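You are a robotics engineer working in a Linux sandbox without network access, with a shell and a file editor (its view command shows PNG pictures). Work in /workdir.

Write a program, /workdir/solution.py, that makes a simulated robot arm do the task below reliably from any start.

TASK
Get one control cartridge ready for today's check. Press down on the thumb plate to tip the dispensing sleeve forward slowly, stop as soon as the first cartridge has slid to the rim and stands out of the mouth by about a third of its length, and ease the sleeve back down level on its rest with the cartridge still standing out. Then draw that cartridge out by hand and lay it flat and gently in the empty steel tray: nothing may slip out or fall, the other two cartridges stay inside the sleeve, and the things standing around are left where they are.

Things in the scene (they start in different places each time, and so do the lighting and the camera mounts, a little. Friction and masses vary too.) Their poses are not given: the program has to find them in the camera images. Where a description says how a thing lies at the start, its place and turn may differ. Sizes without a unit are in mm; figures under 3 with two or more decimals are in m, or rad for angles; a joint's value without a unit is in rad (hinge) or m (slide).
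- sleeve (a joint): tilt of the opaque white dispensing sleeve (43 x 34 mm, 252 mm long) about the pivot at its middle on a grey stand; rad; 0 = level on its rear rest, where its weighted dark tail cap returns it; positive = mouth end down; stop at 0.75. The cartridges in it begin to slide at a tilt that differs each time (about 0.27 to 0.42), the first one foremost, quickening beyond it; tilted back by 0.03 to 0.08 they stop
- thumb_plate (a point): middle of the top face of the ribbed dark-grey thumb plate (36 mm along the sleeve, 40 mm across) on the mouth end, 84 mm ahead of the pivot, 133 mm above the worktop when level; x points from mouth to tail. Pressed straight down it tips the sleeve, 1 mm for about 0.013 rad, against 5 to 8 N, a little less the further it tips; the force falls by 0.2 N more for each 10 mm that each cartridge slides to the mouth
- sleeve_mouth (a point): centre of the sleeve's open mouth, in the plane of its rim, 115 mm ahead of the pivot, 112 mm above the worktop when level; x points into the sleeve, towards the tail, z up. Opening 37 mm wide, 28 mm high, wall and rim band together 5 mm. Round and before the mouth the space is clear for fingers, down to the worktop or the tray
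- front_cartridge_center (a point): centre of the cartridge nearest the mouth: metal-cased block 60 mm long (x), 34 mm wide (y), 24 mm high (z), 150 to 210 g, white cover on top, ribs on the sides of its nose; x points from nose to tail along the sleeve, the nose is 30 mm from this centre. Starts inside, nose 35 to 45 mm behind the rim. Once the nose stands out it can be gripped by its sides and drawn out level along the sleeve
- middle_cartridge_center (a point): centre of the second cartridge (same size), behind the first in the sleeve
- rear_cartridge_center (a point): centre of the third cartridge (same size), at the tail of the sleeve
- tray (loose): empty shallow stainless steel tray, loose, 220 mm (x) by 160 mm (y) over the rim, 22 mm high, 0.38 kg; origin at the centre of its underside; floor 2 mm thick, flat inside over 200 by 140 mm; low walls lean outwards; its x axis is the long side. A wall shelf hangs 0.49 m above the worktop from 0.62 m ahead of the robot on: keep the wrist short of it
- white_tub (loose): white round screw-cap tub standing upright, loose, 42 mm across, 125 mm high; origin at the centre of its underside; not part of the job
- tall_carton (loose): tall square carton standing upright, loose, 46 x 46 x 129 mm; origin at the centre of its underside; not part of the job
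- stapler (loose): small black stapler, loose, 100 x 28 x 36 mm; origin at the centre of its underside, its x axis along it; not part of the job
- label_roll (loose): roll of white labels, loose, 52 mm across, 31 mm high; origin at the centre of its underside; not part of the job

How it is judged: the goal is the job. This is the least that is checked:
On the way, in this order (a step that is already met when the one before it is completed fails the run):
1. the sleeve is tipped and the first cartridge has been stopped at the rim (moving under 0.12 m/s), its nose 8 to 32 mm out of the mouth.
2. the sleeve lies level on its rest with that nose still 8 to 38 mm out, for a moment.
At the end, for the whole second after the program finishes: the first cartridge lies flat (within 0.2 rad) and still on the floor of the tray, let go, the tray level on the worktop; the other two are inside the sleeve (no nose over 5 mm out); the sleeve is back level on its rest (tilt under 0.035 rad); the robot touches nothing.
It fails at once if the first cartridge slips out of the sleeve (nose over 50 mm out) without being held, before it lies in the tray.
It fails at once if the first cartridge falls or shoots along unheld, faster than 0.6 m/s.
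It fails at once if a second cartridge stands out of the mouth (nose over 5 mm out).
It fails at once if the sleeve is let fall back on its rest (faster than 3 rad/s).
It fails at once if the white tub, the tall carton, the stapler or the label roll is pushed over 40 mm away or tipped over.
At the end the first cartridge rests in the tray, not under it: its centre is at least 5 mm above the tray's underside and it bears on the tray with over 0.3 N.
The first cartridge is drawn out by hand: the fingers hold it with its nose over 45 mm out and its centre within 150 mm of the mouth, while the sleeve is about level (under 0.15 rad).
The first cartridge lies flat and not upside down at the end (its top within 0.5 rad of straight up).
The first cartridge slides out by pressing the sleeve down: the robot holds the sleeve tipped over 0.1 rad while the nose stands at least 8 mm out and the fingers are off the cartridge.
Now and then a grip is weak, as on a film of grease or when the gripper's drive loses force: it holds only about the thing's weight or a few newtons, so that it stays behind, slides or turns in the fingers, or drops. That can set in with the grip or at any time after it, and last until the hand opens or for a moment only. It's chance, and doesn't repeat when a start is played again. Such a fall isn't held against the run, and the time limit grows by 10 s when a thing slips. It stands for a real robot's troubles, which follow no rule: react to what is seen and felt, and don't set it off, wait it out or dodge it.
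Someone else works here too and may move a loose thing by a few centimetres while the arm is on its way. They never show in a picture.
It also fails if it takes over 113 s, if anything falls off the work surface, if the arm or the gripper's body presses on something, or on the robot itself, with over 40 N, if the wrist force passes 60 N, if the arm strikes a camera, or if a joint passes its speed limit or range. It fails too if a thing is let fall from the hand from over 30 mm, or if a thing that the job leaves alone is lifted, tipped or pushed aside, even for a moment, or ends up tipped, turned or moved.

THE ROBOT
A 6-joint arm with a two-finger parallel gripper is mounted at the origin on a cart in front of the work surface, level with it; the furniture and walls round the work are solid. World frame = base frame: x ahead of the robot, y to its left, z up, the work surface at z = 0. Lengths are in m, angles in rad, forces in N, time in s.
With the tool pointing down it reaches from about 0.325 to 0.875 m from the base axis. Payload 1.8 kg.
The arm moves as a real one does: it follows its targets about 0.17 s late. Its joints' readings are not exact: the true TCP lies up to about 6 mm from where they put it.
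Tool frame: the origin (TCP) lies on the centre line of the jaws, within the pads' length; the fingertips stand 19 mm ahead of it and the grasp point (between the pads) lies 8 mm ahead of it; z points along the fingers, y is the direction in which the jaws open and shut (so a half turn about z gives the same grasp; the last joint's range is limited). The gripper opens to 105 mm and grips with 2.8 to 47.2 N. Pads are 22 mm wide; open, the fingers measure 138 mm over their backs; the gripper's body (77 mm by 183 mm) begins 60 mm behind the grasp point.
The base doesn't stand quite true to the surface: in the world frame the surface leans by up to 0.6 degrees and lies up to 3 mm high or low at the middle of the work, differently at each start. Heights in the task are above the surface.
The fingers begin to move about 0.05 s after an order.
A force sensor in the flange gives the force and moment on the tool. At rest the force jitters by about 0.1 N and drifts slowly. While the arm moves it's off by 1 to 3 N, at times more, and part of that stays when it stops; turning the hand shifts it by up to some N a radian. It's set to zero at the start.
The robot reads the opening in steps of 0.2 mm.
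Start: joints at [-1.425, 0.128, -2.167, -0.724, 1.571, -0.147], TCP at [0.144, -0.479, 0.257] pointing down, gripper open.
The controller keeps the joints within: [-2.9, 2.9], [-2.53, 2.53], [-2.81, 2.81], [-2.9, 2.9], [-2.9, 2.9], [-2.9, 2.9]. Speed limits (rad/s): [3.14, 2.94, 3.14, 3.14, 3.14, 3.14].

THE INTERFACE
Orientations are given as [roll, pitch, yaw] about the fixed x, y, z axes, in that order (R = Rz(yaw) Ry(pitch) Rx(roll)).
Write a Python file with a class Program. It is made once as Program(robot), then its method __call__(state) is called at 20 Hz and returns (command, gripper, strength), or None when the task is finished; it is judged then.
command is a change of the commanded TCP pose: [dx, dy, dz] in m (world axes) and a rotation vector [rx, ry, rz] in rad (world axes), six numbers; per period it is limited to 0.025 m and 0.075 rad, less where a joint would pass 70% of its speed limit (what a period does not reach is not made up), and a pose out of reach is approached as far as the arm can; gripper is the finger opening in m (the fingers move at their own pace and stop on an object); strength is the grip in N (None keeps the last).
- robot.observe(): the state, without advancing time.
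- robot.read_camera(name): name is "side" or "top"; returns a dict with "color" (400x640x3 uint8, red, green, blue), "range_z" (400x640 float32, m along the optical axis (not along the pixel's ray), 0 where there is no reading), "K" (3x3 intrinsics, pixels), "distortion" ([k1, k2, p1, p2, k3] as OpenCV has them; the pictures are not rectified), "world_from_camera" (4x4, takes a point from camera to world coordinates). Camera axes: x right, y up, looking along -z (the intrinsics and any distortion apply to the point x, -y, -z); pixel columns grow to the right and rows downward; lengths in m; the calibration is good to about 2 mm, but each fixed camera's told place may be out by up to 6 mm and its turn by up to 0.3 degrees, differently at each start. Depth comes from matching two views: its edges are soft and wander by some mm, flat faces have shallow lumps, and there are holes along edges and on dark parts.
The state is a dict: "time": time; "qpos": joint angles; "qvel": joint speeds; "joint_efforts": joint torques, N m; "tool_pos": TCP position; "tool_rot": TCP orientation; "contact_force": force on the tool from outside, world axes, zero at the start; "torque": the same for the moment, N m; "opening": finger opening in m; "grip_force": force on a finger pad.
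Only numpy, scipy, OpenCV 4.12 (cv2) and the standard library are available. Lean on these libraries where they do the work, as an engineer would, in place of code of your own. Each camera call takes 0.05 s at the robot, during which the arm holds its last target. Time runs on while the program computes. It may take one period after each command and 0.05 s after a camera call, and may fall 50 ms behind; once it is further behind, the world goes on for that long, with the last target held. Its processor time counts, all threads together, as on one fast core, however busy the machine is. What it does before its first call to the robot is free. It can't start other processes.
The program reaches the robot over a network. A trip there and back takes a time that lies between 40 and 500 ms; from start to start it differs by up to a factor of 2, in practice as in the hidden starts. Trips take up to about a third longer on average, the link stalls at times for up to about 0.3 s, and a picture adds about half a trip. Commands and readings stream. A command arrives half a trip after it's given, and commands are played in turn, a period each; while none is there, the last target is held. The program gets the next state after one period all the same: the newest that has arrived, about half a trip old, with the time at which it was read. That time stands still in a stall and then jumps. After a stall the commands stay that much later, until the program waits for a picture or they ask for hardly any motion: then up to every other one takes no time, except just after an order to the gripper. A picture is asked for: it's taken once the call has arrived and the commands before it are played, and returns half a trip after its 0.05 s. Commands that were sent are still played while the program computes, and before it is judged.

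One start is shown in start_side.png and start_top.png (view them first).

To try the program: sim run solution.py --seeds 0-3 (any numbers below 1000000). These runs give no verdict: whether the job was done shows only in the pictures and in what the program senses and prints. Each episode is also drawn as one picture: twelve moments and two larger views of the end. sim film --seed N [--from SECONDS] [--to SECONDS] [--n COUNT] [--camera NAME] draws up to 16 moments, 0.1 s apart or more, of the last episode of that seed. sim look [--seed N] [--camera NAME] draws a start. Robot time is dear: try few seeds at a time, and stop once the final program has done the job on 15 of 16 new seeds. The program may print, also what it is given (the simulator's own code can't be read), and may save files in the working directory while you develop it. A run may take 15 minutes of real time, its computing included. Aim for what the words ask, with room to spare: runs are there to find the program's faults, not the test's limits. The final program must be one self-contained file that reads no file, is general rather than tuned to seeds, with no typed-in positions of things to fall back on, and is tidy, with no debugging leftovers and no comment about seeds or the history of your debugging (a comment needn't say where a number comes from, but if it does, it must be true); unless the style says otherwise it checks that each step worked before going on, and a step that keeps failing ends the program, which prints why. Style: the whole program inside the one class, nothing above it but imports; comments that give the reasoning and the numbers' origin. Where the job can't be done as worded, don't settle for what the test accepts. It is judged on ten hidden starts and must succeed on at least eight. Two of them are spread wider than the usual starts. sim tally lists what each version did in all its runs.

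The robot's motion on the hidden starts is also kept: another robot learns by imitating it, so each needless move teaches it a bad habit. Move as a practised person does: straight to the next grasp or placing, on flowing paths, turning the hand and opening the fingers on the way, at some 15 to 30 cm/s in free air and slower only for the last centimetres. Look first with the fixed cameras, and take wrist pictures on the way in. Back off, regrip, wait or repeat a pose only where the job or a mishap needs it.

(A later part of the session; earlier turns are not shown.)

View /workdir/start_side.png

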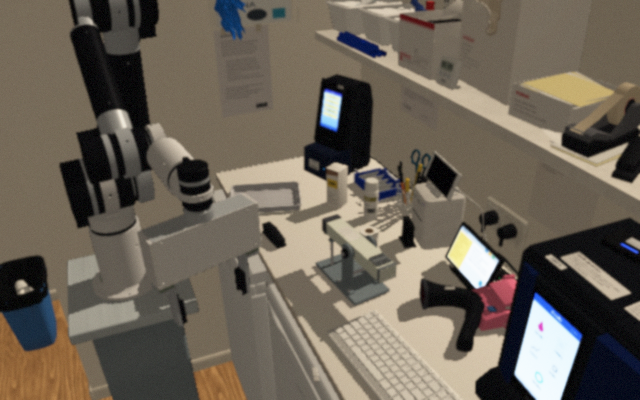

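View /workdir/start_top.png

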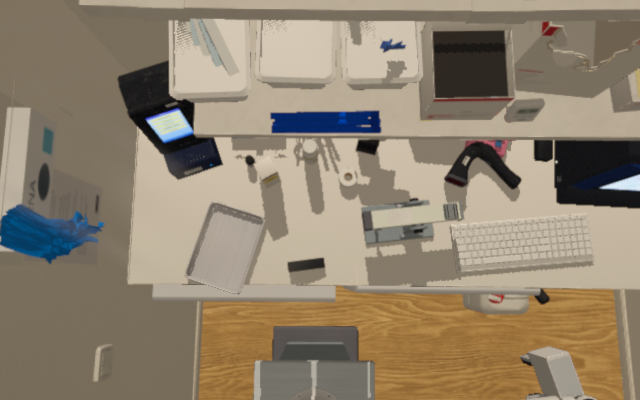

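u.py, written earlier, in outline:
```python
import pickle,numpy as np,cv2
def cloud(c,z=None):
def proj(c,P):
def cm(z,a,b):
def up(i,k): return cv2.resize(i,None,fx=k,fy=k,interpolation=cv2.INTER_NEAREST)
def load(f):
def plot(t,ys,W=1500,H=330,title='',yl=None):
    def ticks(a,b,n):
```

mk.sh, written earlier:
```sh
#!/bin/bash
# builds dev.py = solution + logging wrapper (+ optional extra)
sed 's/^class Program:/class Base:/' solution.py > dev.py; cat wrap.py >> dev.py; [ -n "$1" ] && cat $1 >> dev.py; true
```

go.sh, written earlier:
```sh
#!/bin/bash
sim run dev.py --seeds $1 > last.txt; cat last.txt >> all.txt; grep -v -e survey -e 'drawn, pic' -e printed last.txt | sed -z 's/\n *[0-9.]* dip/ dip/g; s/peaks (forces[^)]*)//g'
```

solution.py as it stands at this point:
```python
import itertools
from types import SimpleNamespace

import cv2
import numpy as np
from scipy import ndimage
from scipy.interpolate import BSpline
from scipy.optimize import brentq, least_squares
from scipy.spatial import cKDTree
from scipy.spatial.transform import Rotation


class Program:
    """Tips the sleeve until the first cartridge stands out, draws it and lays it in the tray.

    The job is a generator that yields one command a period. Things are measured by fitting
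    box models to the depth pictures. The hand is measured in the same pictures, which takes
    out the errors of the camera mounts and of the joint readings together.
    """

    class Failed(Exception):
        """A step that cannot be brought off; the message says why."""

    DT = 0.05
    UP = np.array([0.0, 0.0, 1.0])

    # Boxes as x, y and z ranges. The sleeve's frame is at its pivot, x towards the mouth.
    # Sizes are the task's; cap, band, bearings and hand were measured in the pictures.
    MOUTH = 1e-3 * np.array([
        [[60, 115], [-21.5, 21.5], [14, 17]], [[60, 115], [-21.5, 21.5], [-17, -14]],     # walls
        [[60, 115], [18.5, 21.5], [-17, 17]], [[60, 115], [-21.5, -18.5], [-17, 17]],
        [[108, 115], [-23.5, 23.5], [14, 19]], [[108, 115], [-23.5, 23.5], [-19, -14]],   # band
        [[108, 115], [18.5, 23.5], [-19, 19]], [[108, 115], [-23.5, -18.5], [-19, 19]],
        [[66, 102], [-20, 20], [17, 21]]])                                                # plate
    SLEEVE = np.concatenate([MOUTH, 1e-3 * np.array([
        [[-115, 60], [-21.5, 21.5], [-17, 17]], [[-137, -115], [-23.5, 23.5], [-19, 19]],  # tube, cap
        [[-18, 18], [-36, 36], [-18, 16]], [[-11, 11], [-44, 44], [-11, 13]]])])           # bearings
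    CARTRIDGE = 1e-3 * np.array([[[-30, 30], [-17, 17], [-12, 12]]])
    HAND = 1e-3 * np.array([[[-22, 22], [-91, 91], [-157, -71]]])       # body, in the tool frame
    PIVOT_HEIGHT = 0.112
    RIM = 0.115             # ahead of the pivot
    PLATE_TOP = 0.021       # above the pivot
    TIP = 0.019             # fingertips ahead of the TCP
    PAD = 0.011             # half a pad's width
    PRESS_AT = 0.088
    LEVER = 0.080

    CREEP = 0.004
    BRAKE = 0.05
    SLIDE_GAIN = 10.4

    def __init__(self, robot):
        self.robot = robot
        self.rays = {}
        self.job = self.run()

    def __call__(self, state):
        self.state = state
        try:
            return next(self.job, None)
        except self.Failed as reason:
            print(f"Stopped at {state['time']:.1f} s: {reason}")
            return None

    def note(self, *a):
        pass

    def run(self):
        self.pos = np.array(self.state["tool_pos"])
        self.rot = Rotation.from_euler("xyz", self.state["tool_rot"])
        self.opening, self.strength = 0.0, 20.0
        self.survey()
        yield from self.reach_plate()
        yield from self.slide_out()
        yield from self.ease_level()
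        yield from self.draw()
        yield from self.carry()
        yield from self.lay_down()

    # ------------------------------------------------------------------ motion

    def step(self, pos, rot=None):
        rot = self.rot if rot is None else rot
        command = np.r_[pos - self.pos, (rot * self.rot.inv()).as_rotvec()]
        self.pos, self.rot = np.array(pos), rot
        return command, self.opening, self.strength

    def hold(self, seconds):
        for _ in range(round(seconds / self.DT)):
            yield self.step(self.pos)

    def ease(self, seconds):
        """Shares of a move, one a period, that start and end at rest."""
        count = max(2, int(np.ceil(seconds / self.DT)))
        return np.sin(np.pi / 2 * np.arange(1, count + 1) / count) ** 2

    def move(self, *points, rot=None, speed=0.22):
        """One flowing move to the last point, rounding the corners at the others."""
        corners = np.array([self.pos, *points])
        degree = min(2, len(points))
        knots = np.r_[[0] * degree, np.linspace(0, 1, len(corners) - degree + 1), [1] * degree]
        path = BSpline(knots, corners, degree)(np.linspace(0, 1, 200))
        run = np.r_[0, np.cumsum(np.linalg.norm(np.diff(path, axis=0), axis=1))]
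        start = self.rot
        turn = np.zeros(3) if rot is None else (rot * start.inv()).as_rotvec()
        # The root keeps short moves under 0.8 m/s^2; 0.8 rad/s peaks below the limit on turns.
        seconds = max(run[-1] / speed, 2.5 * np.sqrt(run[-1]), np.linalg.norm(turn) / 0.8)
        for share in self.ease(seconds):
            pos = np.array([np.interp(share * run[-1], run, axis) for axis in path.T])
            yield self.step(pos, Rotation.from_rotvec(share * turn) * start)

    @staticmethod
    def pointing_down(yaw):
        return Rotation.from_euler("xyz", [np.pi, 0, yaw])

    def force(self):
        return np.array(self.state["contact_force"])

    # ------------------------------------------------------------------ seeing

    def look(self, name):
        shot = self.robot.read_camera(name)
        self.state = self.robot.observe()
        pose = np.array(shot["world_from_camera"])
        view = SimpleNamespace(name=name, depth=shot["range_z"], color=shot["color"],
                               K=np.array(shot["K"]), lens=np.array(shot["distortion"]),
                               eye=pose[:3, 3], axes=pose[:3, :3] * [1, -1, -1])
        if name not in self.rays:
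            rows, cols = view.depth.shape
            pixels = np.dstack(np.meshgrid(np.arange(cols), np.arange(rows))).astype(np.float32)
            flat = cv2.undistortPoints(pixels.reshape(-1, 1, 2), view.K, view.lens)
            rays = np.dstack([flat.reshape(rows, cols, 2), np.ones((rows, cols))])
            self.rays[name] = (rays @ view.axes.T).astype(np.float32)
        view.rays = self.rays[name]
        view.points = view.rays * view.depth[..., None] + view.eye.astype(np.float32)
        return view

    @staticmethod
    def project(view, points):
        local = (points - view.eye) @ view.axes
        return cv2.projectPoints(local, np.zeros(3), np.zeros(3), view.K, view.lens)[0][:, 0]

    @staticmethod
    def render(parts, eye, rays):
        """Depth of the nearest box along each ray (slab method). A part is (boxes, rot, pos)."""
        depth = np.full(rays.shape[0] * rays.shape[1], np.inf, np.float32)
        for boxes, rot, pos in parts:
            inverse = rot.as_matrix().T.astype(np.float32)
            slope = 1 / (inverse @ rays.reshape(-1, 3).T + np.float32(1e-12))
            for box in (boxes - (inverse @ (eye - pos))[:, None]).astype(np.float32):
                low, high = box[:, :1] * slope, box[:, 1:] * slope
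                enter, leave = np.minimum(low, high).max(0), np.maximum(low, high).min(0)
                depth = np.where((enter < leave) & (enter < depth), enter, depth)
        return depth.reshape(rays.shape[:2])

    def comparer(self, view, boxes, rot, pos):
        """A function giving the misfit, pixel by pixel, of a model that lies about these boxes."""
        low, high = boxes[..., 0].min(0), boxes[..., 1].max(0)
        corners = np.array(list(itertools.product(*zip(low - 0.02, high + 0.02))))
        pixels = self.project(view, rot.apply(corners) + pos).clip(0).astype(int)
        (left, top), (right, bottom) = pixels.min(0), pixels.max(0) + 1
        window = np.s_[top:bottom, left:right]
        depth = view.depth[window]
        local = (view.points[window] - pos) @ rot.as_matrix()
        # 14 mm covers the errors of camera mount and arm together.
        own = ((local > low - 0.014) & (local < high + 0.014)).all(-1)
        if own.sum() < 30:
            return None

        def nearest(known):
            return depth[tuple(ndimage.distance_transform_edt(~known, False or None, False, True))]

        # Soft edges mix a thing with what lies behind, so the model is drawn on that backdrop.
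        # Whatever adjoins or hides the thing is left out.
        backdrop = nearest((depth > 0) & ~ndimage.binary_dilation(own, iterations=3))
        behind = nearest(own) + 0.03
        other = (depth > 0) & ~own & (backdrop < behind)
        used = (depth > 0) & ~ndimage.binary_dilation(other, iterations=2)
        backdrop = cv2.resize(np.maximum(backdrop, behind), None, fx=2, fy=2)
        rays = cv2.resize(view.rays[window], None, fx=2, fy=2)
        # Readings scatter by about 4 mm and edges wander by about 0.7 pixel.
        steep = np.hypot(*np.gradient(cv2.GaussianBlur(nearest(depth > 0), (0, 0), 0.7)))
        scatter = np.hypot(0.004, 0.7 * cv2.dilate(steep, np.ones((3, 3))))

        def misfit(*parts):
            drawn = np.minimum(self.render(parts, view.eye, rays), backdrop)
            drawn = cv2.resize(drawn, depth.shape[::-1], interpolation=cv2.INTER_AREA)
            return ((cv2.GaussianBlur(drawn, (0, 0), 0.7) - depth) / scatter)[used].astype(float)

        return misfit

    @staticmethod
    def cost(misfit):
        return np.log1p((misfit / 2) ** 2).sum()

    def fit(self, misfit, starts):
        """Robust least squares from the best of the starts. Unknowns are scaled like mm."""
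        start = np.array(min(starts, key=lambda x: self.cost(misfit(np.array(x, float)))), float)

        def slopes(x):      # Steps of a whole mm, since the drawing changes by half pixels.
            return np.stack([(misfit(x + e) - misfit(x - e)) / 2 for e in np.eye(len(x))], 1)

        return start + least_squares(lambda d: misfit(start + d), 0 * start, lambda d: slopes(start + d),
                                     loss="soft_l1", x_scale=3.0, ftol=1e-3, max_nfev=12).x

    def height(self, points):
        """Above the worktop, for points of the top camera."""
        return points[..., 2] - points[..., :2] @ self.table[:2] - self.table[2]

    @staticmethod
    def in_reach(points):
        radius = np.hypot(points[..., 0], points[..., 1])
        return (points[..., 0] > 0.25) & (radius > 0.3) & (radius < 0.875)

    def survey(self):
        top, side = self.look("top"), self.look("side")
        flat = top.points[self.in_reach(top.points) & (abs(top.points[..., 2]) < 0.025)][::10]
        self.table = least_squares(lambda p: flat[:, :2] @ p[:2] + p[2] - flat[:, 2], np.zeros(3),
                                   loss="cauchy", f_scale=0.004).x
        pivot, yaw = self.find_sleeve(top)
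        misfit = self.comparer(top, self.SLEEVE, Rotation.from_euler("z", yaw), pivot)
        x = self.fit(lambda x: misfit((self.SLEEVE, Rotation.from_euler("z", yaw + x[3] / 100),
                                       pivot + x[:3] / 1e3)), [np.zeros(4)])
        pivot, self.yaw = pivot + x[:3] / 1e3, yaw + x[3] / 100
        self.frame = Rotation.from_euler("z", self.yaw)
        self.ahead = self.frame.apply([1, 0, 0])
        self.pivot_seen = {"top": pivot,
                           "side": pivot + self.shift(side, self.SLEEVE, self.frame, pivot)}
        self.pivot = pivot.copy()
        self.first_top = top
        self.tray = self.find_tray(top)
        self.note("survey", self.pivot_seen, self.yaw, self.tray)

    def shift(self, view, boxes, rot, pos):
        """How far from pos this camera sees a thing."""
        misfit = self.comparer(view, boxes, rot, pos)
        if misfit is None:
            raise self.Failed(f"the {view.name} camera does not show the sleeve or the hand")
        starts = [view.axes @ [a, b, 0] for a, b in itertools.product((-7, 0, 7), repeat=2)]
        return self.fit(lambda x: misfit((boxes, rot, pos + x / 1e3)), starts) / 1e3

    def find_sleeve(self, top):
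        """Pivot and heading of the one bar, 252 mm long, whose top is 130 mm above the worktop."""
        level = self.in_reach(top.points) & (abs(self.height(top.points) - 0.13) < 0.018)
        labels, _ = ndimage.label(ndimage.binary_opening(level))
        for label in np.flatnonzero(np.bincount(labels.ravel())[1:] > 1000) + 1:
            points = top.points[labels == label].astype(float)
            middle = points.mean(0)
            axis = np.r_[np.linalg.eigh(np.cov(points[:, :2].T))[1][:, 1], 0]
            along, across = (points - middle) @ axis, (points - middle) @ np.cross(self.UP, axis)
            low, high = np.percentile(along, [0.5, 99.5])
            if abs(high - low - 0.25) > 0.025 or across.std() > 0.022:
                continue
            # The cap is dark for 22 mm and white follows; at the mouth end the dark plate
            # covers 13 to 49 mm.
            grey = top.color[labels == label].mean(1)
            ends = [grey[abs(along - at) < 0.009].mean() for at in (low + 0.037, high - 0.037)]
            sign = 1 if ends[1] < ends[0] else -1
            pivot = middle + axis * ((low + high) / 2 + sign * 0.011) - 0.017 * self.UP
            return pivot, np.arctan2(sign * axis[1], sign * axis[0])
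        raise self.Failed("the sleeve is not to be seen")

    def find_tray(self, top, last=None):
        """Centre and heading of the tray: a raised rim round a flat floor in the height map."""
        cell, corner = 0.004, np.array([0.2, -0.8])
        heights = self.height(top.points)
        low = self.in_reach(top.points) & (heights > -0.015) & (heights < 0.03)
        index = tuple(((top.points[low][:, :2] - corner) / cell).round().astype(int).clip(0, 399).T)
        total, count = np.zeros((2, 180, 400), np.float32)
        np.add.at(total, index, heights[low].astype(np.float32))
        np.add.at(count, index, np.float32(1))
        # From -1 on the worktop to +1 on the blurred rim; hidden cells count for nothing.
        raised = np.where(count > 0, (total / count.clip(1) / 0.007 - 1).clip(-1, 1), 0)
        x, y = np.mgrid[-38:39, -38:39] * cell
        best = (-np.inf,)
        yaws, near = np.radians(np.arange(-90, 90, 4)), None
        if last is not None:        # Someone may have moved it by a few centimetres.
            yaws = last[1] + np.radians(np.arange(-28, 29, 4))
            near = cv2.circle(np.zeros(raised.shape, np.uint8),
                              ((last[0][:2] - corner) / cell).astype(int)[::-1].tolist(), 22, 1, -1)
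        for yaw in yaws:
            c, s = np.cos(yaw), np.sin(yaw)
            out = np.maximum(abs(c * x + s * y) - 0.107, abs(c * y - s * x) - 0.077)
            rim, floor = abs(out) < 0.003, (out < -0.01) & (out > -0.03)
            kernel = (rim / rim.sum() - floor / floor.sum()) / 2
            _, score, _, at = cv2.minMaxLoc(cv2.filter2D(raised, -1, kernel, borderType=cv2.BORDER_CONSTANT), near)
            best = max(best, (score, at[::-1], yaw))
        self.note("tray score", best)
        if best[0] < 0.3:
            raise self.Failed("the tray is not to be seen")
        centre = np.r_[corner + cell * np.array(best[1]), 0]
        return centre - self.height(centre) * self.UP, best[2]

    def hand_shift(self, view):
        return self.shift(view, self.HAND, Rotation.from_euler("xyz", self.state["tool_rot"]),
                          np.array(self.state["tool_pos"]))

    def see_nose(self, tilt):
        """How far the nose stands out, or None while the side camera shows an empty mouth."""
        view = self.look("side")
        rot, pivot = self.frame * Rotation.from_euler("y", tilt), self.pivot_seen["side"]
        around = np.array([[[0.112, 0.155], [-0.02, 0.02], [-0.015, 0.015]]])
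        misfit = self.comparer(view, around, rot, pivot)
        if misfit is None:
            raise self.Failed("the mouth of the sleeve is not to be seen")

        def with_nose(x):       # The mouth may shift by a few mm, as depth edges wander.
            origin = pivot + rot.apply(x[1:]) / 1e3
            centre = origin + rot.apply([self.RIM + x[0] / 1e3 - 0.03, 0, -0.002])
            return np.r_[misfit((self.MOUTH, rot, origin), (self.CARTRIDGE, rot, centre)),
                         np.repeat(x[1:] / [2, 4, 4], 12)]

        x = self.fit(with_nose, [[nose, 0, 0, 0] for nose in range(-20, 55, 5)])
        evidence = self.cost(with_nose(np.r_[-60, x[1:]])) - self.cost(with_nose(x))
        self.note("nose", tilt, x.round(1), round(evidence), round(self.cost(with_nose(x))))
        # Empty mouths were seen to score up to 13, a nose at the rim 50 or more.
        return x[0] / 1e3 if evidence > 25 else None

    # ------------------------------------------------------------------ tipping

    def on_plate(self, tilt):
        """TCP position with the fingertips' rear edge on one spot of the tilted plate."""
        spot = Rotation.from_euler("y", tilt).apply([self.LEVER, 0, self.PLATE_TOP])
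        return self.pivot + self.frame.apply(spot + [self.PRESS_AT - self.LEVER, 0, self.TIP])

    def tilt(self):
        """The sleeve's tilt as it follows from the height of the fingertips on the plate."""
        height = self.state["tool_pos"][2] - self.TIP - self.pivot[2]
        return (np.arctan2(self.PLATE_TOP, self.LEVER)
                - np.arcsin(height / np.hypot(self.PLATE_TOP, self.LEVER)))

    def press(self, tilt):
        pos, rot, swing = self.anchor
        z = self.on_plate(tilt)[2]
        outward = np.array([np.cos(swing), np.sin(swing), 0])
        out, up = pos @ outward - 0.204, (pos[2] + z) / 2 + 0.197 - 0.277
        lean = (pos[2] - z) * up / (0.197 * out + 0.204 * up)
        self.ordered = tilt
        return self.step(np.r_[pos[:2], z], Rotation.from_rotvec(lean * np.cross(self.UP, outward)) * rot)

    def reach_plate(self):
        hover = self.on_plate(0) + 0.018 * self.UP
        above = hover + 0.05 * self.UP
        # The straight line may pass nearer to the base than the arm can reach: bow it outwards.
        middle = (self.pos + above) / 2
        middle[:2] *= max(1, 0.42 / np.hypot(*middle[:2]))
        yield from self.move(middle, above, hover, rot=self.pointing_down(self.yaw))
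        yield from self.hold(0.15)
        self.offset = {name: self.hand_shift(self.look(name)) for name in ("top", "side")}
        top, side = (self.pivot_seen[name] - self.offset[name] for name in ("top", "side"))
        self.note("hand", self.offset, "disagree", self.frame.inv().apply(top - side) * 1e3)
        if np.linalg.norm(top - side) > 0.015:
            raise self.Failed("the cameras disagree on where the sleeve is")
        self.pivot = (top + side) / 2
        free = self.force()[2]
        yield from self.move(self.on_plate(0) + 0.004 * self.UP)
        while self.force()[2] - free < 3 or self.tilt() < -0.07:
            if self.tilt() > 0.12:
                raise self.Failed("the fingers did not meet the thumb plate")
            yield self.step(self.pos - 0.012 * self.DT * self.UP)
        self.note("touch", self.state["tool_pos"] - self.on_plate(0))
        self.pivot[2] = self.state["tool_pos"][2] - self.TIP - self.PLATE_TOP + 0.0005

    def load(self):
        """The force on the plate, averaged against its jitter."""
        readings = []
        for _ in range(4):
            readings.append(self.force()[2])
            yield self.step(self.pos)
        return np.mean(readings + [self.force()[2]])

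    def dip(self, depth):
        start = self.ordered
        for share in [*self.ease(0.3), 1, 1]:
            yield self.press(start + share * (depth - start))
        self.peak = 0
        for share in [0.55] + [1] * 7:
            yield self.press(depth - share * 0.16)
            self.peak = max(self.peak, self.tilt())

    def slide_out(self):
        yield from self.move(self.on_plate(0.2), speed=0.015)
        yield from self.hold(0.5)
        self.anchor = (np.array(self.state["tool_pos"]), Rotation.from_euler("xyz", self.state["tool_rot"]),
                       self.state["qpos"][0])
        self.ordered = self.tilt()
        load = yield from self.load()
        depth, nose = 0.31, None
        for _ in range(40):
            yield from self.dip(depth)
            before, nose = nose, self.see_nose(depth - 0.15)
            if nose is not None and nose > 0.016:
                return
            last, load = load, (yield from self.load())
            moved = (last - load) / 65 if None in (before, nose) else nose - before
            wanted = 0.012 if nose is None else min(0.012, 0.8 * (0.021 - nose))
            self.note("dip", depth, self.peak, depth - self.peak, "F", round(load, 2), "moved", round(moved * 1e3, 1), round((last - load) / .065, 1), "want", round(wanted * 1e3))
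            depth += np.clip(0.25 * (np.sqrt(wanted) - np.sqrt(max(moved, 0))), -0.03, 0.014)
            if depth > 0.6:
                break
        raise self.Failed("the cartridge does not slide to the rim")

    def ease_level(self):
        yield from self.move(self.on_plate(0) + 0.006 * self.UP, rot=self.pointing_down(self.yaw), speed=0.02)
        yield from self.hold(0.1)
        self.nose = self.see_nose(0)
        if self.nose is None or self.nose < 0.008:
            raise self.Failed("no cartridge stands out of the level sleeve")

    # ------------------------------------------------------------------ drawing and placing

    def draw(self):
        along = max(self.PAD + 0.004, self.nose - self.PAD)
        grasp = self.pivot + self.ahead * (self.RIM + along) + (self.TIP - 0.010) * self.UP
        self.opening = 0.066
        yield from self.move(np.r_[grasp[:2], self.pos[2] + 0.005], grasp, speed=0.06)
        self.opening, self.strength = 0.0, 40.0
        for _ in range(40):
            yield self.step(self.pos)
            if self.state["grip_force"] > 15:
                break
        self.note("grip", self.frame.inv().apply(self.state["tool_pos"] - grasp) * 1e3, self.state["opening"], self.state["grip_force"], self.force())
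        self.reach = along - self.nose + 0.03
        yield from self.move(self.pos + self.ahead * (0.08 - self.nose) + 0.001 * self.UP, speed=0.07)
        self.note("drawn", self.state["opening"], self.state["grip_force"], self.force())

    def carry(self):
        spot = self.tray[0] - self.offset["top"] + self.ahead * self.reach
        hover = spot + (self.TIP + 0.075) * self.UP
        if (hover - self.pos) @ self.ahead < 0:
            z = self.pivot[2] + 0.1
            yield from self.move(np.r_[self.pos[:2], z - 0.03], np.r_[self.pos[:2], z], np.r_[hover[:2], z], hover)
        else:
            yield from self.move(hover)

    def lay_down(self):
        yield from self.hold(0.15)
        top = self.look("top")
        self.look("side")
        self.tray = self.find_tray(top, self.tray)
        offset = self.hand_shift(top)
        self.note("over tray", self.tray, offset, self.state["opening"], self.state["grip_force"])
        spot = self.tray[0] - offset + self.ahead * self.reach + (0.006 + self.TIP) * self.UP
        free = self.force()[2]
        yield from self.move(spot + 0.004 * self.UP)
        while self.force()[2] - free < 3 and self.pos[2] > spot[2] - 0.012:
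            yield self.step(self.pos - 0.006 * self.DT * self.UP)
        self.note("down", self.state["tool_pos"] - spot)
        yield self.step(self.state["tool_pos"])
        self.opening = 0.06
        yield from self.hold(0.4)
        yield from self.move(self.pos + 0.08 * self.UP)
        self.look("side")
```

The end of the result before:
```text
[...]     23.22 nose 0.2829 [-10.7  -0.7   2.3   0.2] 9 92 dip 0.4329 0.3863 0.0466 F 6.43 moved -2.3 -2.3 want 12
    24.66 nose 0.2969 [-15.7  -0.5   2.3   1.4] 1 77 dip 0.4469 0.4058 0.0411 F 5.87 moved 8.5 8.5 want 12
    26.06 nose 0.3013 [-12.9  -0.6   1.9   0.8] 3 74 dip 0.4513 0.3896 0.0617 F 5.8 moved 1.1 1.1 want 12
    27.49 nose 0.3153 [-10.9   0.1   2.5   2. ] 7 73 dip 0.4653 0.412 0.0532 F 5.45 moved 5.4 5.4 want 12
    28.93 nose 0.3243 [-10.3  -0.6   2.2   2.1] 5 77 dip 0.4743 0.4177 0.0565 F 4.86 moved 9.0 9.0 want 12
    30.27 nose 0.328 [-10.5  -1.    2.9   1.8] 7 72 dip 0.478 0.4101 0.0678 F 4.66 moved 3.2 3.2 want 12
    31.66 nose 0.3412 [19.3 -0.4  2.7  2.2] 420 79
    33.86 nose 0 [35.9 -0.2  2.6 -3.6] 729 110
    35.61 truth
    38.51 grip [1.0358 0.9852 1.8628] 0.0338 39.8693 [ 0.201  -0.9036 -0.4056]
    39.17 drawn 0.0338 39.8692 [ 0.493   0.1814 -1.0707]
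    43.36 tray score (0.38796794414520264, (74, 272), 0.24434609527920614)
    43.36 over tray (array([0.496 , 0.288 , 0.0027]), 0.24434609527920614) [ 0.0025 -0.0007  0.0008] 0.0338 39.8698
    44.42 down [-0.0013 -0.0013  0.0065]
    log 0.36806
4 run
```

```bash
cd /workdir; cat > tr.py <<'E'
from u import *
import sys
o=[]
for k,a,b in np.array(sys.argv[1:]).reshape(-1,3):
    L=load(k);S=[v if n=='st' else dict(v['st'],cmd=np.full(3,np.nan)) for n,v in L if n!='note'];S=[v for v in S if float(a)<v['time']<float(b)];g=lambda k:np.array([s[k] for s in S]);t=g('time')
    o.append(plot(t,[g('tool_pos')[:,2]*1e3,g('cmd')[:,2]*1e3],1500,180,str(k)))
    o.append(plot(t,g('contact_force').T,1500,240))
cv2.imwrite('pics/a.png',np.vstack(o))
E
python3 tr.py 36806 29.5 33.5 35016 19.5 23.5 35704 31 35 38487 23.5 27.5; sim film --seed 7 --from 31.3 --to 32.8 --n 16 --camera side; python3 -c "
import cv2,glob,os,numpy as np
f=max(glob.glob('pics/part*'),key=os.path.getmtime);i=cv2.imread(f);print(i.shape);h,w=i.shape[0]//4,i.shape[1]//4
cv2.imwrite('pics/b.png',np.vstack([np.hstack([cv2.resize(i[r*h+int(h*.48):r*h+int(h*.72),c*w+int(w*.38):c*w+int(w*.6)],(400,330),interpolation=cv2.INTER_CUBIC) for c in range(4)]) for r in range(4)]))"
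```

View /workdir/pics/a.png

View /workdir/pics/b.png

```text
picture: /workdir/pics/part_2_7.png
(900, 1200, 3)
```

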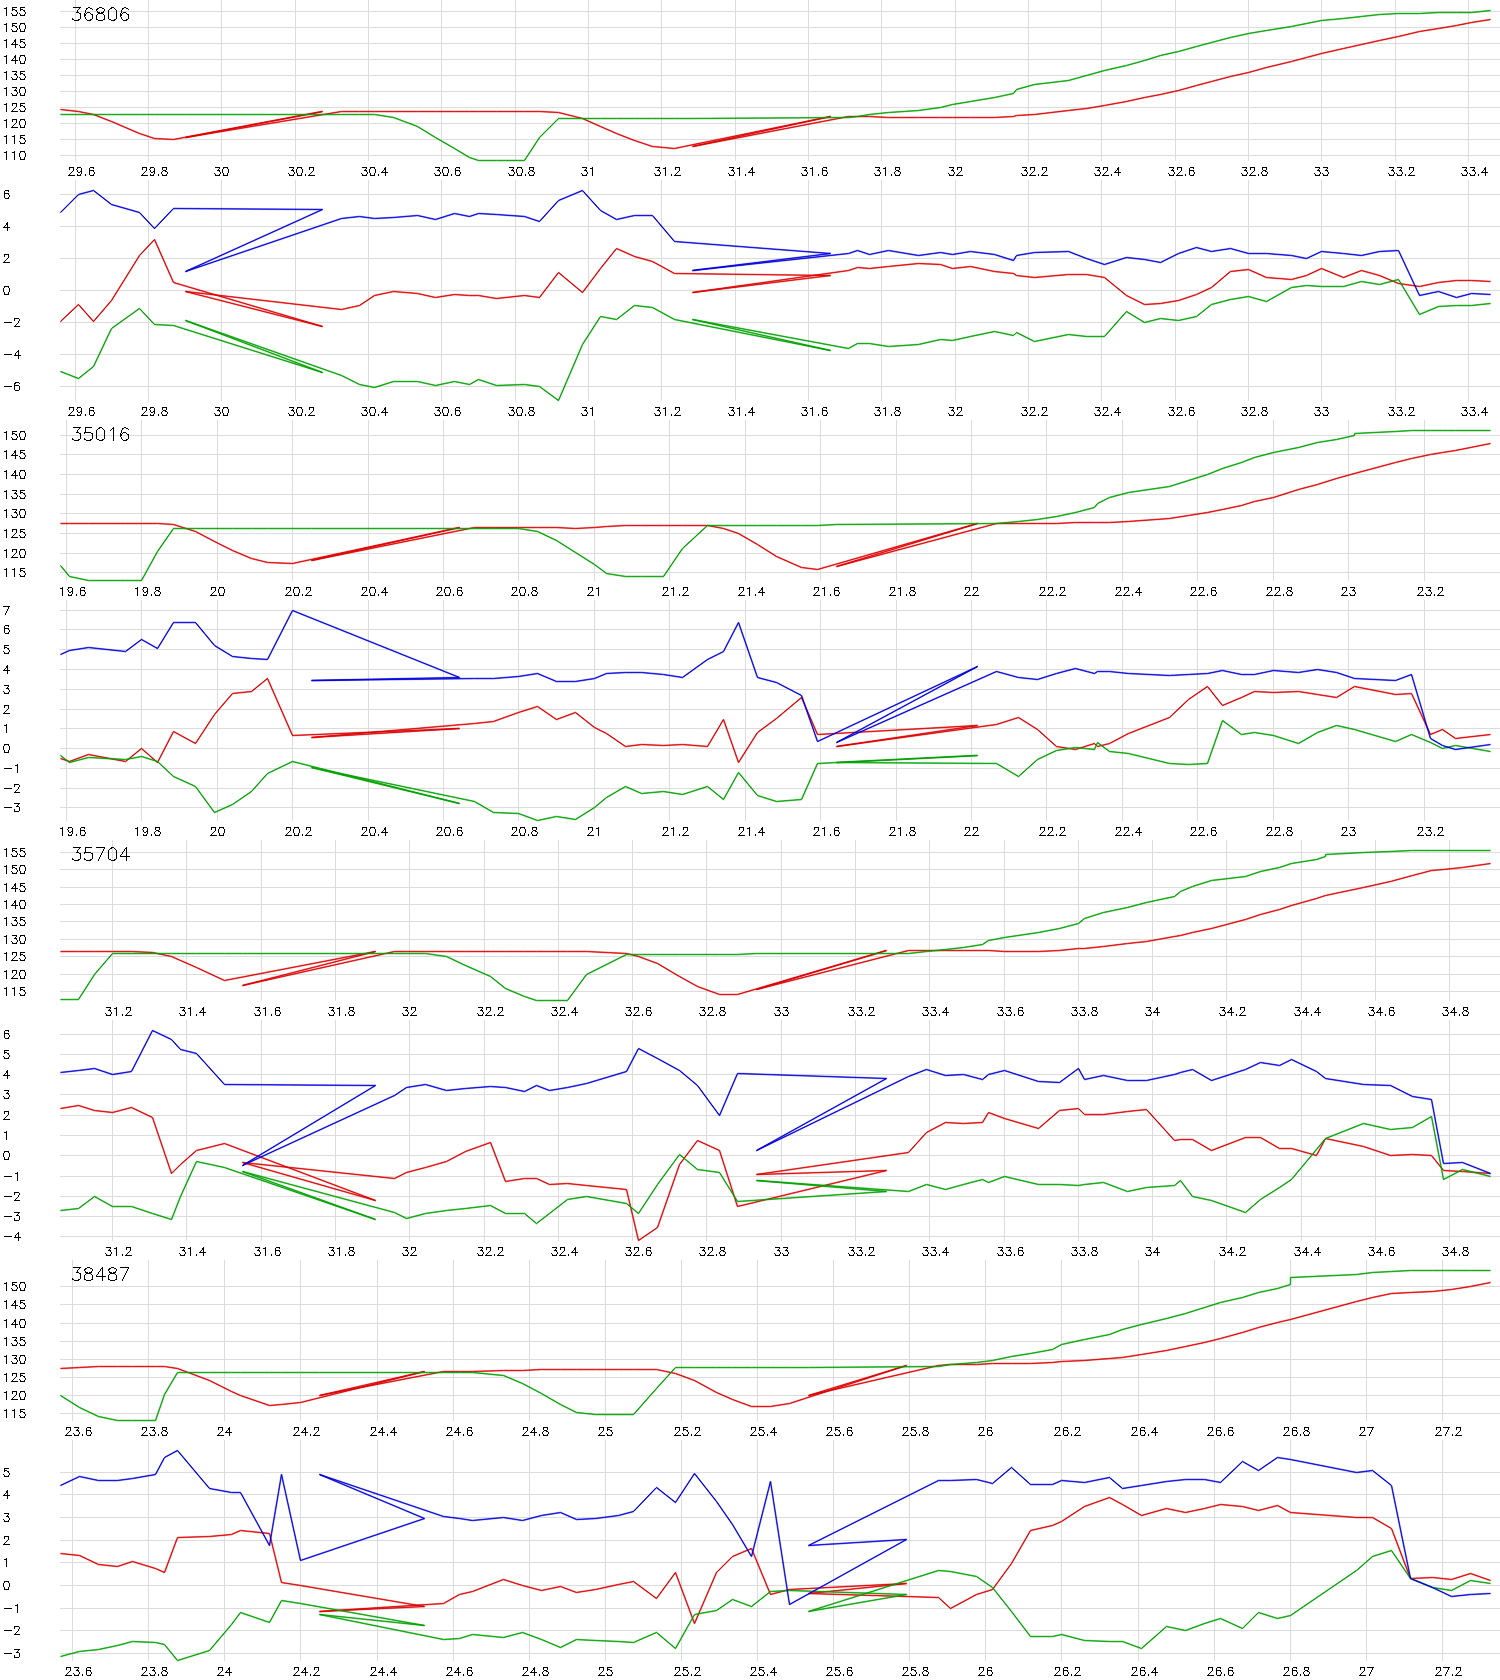

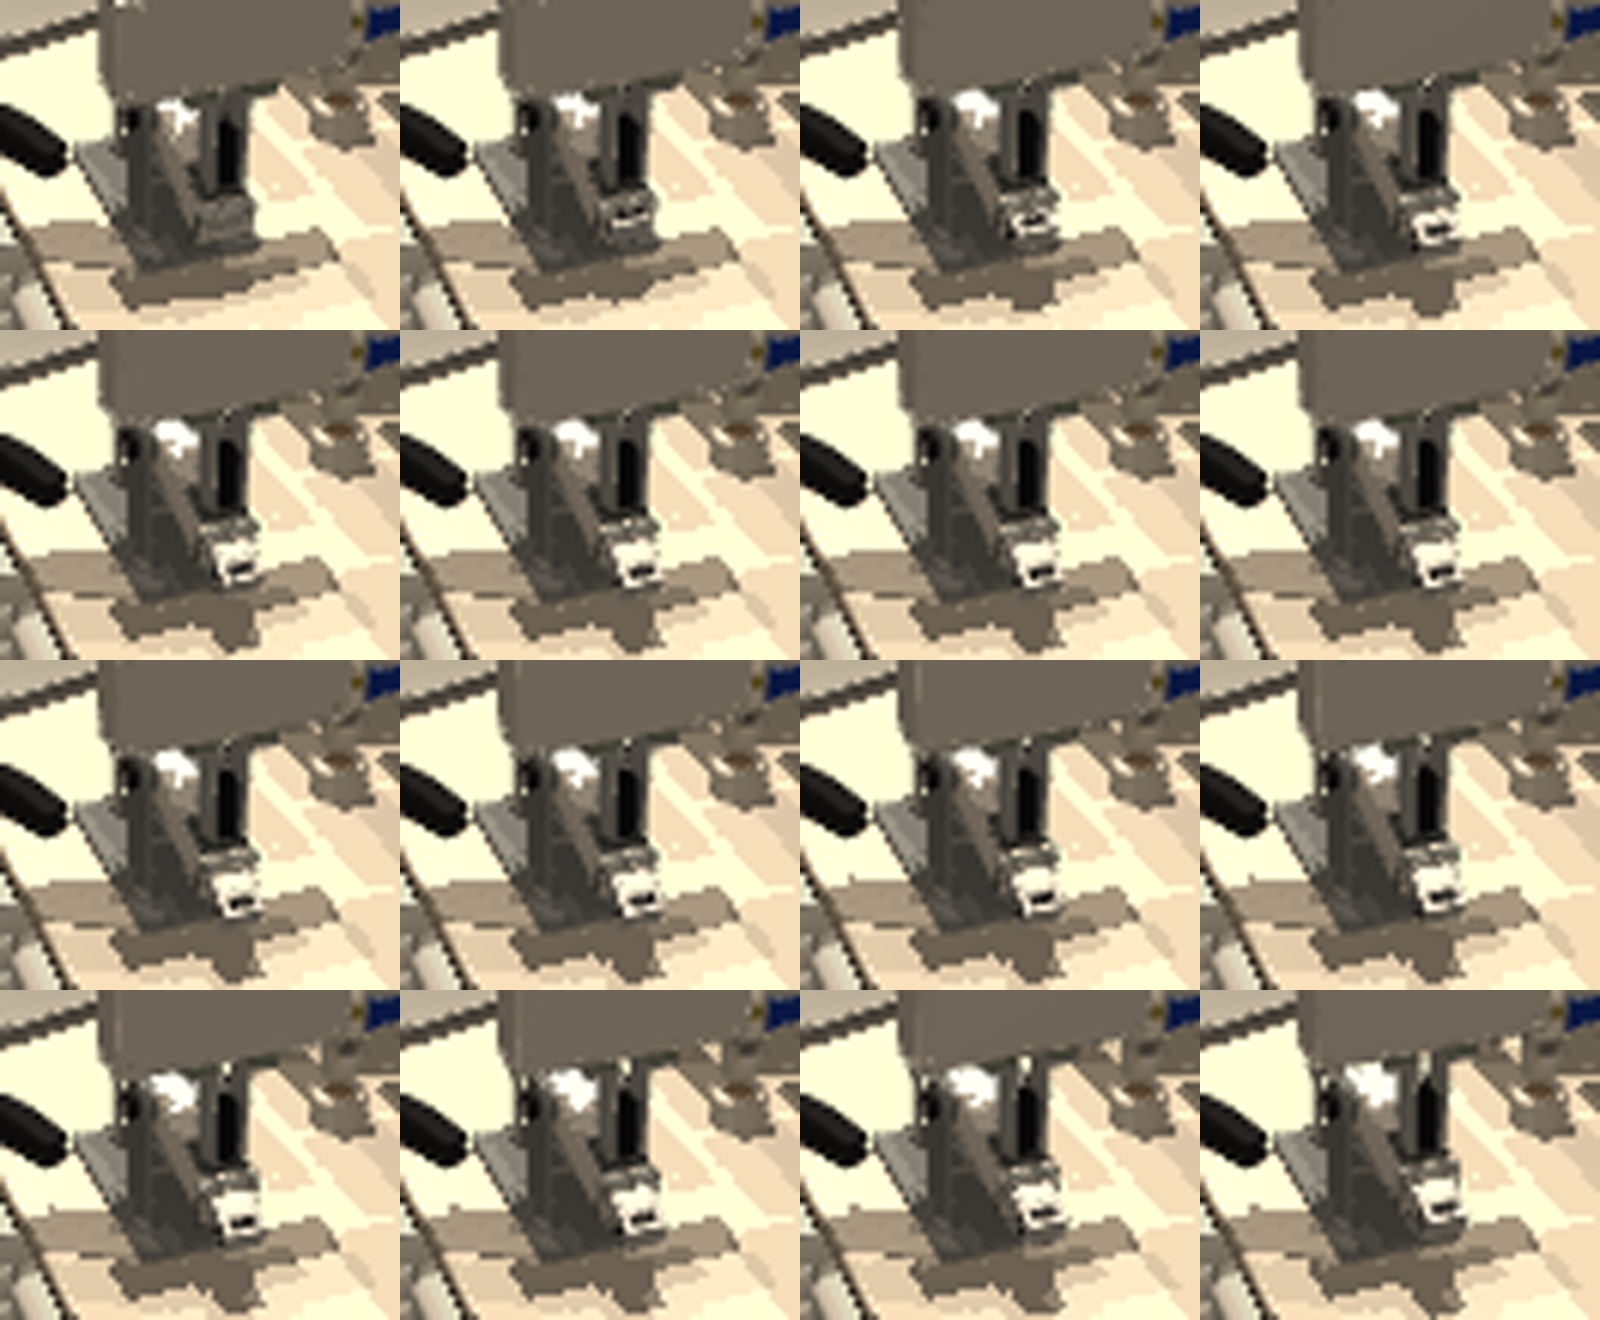

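```bash
cd /workdir; python3 - <<'E'
s=open('solution.py').read()
a=s.index("    def dip(");b=s.index("    def ease_level")
s=s[:a]+'''    def dip(self, depth):
        start, rate = self.ordered, 0.12 * self.DT
        quick = np.r_[self.ease(0.35), np.ones(9)]
        for count, share in enumerate(quick, 1):
            yield self.press(start + count * rate + share * (depth - start - len(quick) * rate))
        self.peak = 0
        for lift in [0.07, 0.12, 0.16, 0.19] + [0.21] * 8:
            yield self.press(depth - lift)
            self.peak = max(self.peak, self.tilt())

    def slide_out(self):
        yield from self.move(self.on_plate(0.16), speed=0.015)
        yield from self.hold(0.45)
        self.anchor = (np.array(self.state["tool_pos"]), Rotation.from_euler("xyz", self.state["tool_rot"]),
                       self.state["qpos"][0])
        self.ordered = self.tilt()
        depth, nose, loads = 0.32, None, []
        for _ in range(40):
            yield from self.dip(depth)
            before, nose = nose, self.see_nose(depth - 0.2)
            loads.append((yield from self.load()))
            felt = (loads[-2:][0] - loads[-1]) / 65
            moved = felt if None in (before, nose) else nose - before
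            wanted = 0.009 if nose is None else 0.007
            self.note("dip", depth, self.peak, depth - self.peak, "F", round(loads[-1], 2), "moved", round(moved * 1e3, 1), round(felt * 1e3, 1))
            if nose is not None and nose > 0.015:
                return
            if nose is None and np.median(loads[-7:][:3]) - loads[-1] < 0.5:
                depth += 0.015
            else:
                depth += np.clip(0.6 * (wanted - moved), -0.02, 0.005)
            if depth > 0.6:
                break
        raise self.Failed("the cartridge does not slide to the rim")

'''+s[b:]
open('solution.py','w').write(s)
E
./mk.sh truth.py; ./go.sh 1,2,5,7
```

```text
seed 1: ran (47.07 s, 0.47 s of it while the program computed)
  : {'wrist_N': 11.55, 'joint_speed': 0.25}
    0.42 tray score (0.6521692276000977, (75, 277), 0.24434609527920614)
    3.67 hand {'top': array([-0.0046,  0.0038, -0.0008]), 'side': array([ 0.0036, -0.0034, -0.001 ])} disagree [-3.096  -0.419  -0.0399]
    5.03 touch [ 0.0019 -0.0009 -0.0011]
    7.64 nose 0.12 [-14.1  -0.2  -2.3  -0.4] 0 104 dip 0.32 0.2818 0.0382 F 6.58 moved 0.0 0.0
    9.56 nose 0.135 [-20.   -1.   -2.7   0.4] 0 107 dip 0.335 0.2902 0.0448 F 6.63 moved -0.8 -0.8
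    11.39 nose 0.15 [-20.   -0.9  -2.6   0. ] 0 105 dip 0.35 0.3056 0.0444 F 6.6 moved 0.5 0.5
    13.32 nose 0.165 [-11.5   0.4  -2.3  -0.7] 0 100 dip 0.365 0.322 0.043 F 6.85 moved -3.9 -3.9
    15.21 nose 0.18 [-20.   -0.1  -2.   -0.2] 0 92 dip 0.38 0.337 0.043 F 6.64 moved 3.3 3.3
    17.12 nose 0.195 [-20.   -0.2  -2.2   1. ] 0 92 dip 0.395 0.3537 0.0413 F 6.47 moved 2.7 2.7
    18.98 nose 0.21 [-20.   -1.6  -1.9   2.4] 0 96 dip 0.41 0.3591 0.0509 F 5.72 moved 11.6 11.6
    20.88 nose 0.2085 [-20.   -0.1  -0.9   3. ] 0 97 dip 0.4085 0.3359 0.0725 F 6.1 moved -5.8 -5.8
    22.76 nose 0.2135 [-20.   -0.7  -2.2   2.3] 0 94 dip 0.4135 0.3344 0.079 F 6.17 moved -1.2 -1.2
    24.62 nose 0.2285 [-20.   -1.   -1.    3.6] 0 94 dip 0.4285 0.3475 0.0809 F 5.5 moved 10.4 10.4
    26.51 nose 0.2276 [-20.   -1.1  -0.3   3.1] 0 100 dip 0.4276 0.343 0.0846 F 5.61 moved -1.8 -1.8
    28.40 nose 0.2326 [-20.   -0.8  -1.1   4. ] 0 93 dip 0.4326 0.3489 0.0837 F 5.28 moved 5.1 5.1
    30.31 nose 0.235 [16.4  0.  -1.5  3.7] 411 101 dip 0.435 0.3776 0.0574 F 3.44 moved 28.4 28.4
    32.17 nose 0 [18.5  0.1 -2.   1.1] 481 111
    33.73 truth
    36.48 grip [0.5426 0.1077 1.3409] 0.0338 39.9352 [-0.1764  0.3457 -0.4243]
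    37.37 drawn 0.0338 39.9321 [ 0.1429  1.4162 -1.3721]
    42.01 tray score (0.38455912470817566, (75, 277), 0.24434609527920614)
    42.01 over tray (array([ 0.5   ,  0.308 , -0.0001]), 0.24434609527920614) [-0.0015  0.0058 -0.0005] 0.0338 39.932
    44.20 down [-0.0003  0.0002 -0.0017]
    log 0.38487
seed 2: ran (56.23 s, 0.34 s of it while the program computed)
  : {'wrist_N': 14.7, 'joint_speed': 0.33}
    0.63 tray score (0.6718947887420654, (74, 181), -0.17453292519943295)
    5.51 hand {'top': array([0.0038, 0.0002, 0.0028]), 'side': array([0.0019, 0.0028, 0.004 ])} disagree [ 1.8074  0.263  -0.4891]
    7.12 touch [ 0.0006 -0.0004 -0.0043]
    9.82 nose 0.12 [-25.3  -0.2   1.   -0.2] 2 70 dip 0.32 0.2906 0.0294 F 7.38 moved 0.0 0.0
    11.79 nose 0.135 [-25.4  -0.1   0.7  -0.2] 1 75 dip 0.335 0.2992 0.0358 F 7.25 moved 2.0 2.0
    13.82 nose 0.15 [-26.7  -0.2   0.9  -1.3] 0 70 dip 0.35 0.3137 0.0363 F 7.37 moved -1.8 -1.8
    15.79 nose 0.165 [-23.6  -0.8   1.5  -1.6] 4 77 dip 0.365 0.3284 0.0366 F 7.81 moved -6.7 -6.7
    17.79 nose 0.18 [-22.7  -0.3   0.3  -1.8] 1 67 dip 0.38 0.3451 0.0349 F 7.68 moved 1.9 1.9
    19.77 nose 0.195 [-20.7   0.2   1.2  -1.9] 3 71 dip 0.395 0.3591 0.0359 F 7.63 moved 0.8 0.8
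    21.79 nose 0.21 [-22.    0.2   0.8  -1.4] 1 67 dip 0.41 0.374 0.036 F 7.6 moved 0.4 0.4
    23.77 nose 0.225 [-18.3  -0.2   1.3  -0.7] 5 66 dip 0.425 0.3899 0.0351 F 6.53 moved 16.6 16.6
    25.79 nose 0.2204 [-14.6  -0.1   1.4   1.3] 15 74 dip 0.4204 0.3812 0.0392 F 6.13 moved 6.2 6.2
    27.73 nose 0.2221 [-12.9  -0.4  -0.3   1.5] 22 70 dip 0.4221 0.3671 0.0551 F 6.08 moved 0.6 0.6
    29.71 nose 0.2271 [-13.5  -0.8   1.2   1.8] 18 69 dip 0.4271 0.3599 0.0673 F 6.22 moved -2.1 -2.1
    31.76 nose 0.2321 [-13.1  -0.7   1.5   3.2] 21 64 dip 0.4321 0.3636 0.0686 F 5.88 moved 5.3 5.3
    33.78 nose 0.2344 [-12.8  -0.5  -0.    1. ] 20 71 dip 0.4344 0.3633 0.0711 F 5.86 moved 0.3 0.3
    35.77 nose 0.2394 [-13.5  -0.2   0.9   1.9] 19 70 dip 0.4394 0.3671 0.0723 F 5.64 moved 3.4 3.4
    37.88 nose 0.2544 [-5.6 -0.5  0.3  1. ] 55 61 dip 0.4544 0.3824 0.072 F 5.28 moved 5.5 5.5
    39.85 nose 0.2553 [-5.7 -0.   0.9  1.4] 55 63 dip 0.4553 0.4229 0.0323 F 3.95 moved -0.1 20.5
    41.82 nose 0.2595 [51.2  0.4  0.4 -3.7] 489 170 dip 0.4595 0.4342 0.0254 F 3.09 moved 56.9 13.2
    43.80 nose 0 [25.6  0.  -0.4 -0.4] 297 53
    45.40 truth
    48.05 grip [0.3515 0.0796 1.1335] 0.034 39.6381 [-0.3982 -0.3185  0.0181]
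    48.89 drawn 0.0338 39.8368 [-0.2829  1.3812  2.0949]
    50.99 tray score (0.3804062604904175, (74, 181), -0.17453292519943295)
    50.99 over tray (array([ 0.496 , -0.076 ,  0.0016]), -0.17453292519943295) [0.0012 0.0024 0.003 ] 0.0338 39.8325
    53.20 down [ 0.0001 -0.0007 -0.0015]
    log 0.35704
seed 5: ran (34.21 s, 0.44 s of it while the program computed)
  : {'wrist_N': 12.61, 'joint_speed': 0.27}
    0.80 tray score (0.674095094203949, (74, 259), -0.10471975511965978)
    4.09 hand {'top': array([-0.0028, -0.0017, -0.0002]), 'side': array([-0.0034, -0.0031,  0.0056])} disagree [-2.1233  0.5271 -1.4605]
    5.48 touch [ 0.0006 -0.0009 -0.0023]
    8.10 nose 0.12 [-16.5  -1.4   0.6  -1.8] 4 100 dip 0.32 0.2826 0.0374 F 6.76 moved 0.0 0.0
    10.18 nose 0.135 [-16.1  -2.    0.   -2. ] 4 107 dip 0.335 0.3009 0.0341 F 6.6 moved 2.5 2.5
    12.12 nose 0.15 [-11.9  -1.4   1.1  -2.7] 12 109 dip 0.35 0.3073 0.0427 F 6.77 moved -2.7 -2.7
    14.09 nose 0.165 [-13.2  -1.3   0.9  -3.2] 9 97 dip 0.365 0.323 0.042 F 5.72 moved 16.2 16.2
    16.07 nose 0.1607 [-0.1 -1.7  1.2  0.4] 144 92 dip 0.3607 0.3252 0.0354 F 4.92 moved 12.3 12.3
    18.07 nose 0.1575 [23.6 -0.9  1.6 -0.4] 594 106 dip 0.3575 0.3352 0.0223 F 2.64 moved 23.8 35.0
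    19.76 nose 0 [24.3 -1.1  1.2 -1.4] 623 106
    21.38 truth
    24.17 grip [0.6075 0.4227 1.4613] 0.0338 39.9657 [0.453  0.6732 0.1617]
    24.98 drawn 0.0338 39.9587 [ 0.8931  0.4384 -1.1461]
    29.34 tray score (0.34083977341651917, (74, 258), -0.10471975511965978)
    29.34 over tray (array([ 0.496 ,  0.232 , -0.0008]), -0.10471975511965978) [-0.0005 -0.0018 -0.0003] 0.0338 39.9587
    31.14 down [-0.0013 -0.0008  0.0007]
    log 0.35016
seed 7: ran (50.02 s, 0.42 s of it while the program computed)
  : {'wrist_N': 12.55, 'joint_speed': 0.31}
    0.65 tray score (0.6541084051132202, (74, 272), 0.24434609527920614)
    3.99 hand {'top': array([-0.0008, -0.0007,  0.0017]), 'side': array([-0.0029,  0.0008,  0.0022])} disagree [ 1.0283  3.803  -2.2953]
    5.35 touch [ 0.0004 -0.0004 -0.0017]
    8.00 nose 0.12 [-16.   -0.9   1.6  -1.4] 7 104 dip 0.32 0.2865 0.0335 F 6.5 moved 0.0 0.0
    9.99 nose 0.135 [-19.8  -0.8   1.8  -1.5] 2 92 dip 0.335 0.2955 0.0395 F 6.58 moved -1.2 -1.2
    12.03 nose 0.15 [-20.9  -1.2   0.9  -1.5] 0 93 dip 0.35 0.31 0.04 F 6.59 moved -0.1 -0.1
    13.99 nose 0.165 [-17.2  -0.5   2.4  -1. ] 3 90 dip 0.365 0.3255 0.0395 F 6.5 moved 1.3 1.3
    15.96 nose 0.18 [-16.2  -0.5   1.7  -1.5] 3 95 dip 0.38 0.3412 0.0388 F 6.79 moved -4.4 -4.4
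    17.96 nose 0.195 [-14.7  -0.3   2.   -0.2] 6 82 dip 0.395 0.3571 0.0379 F 6.53 moved 4.0 4.0
    19.89 nose 0.21 [-17.   -0.4   1.4  -0.5] 1 84 dip 0.41 0.3725 0.0375 F 6.53 moved -0.0 -0.0
    21.90 nose 0.225 [-14.2  -1.1   2.5  -0.4] 6 81 dip 0.425 0.3885 0.0365 F 6.59 moved -0.9 -0.9
    23.91 nose 0.24 [-12.3  -0.4   2.6  -0.2] 10 73 dip 0.44 0.4034 0.0366 F 5.97 moved 9.5 9.5
    25.89 nose 0.2397 [-14.3  -0.6   2.3   2. ] 2 93 dip 0.4397 0.3919 0.0478 F 6.16 moved -2.9 -2.9
    27.86 nose 0.2547 [-27.6  -1.9   1.6   2.7] 0 79 dip 0.4547 0.4 0.0546 F 5.83 moved 5.1 5.1
    29.84 nose 0.257 [-14.9  -1.1   2.6   3.4] 2 81 dip 0.457 0.3939 0.0632 F 5.61 moved 3.4 3.4
    31.78 nose 0.2604 [-11.6  -1.2   2.6   2.4] 9 83 dip 0.4604 0.3981 0.0623 F 5.37 moved 3.7 3.7
    33.86 nose 0.2636 [27.  -0.2  1.6  0.3] 610 109 dip 0.4636 0.4246 0.039 F 2.57 moved 43.1 43.1
    35.88 nose 0 [25.8 -0.4  2.6 -1.4] 556 93
    37.59 truth
    40.41 grip [1.242  1.2319 2.0685] 0.0338 39.8282 [-0.2576 -1.2113 -0.4894]
    41.20 drawn 0.0338 39.8195 [0.3124 0.7131 2.4574]
    45.49 tray score (0.39196476340293884, (74, 272), 0.24434609527920614)
    45.49 over tray (array([0.496 , 0.288 , 0.0027]), 0.24434609527920614) [ 0.0007 -0.0022  0.0026] 0.0338 39.8282
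    47.02 down [ 0.0003 -0.0004  0.0029]
    log 0.36806
4 run
```

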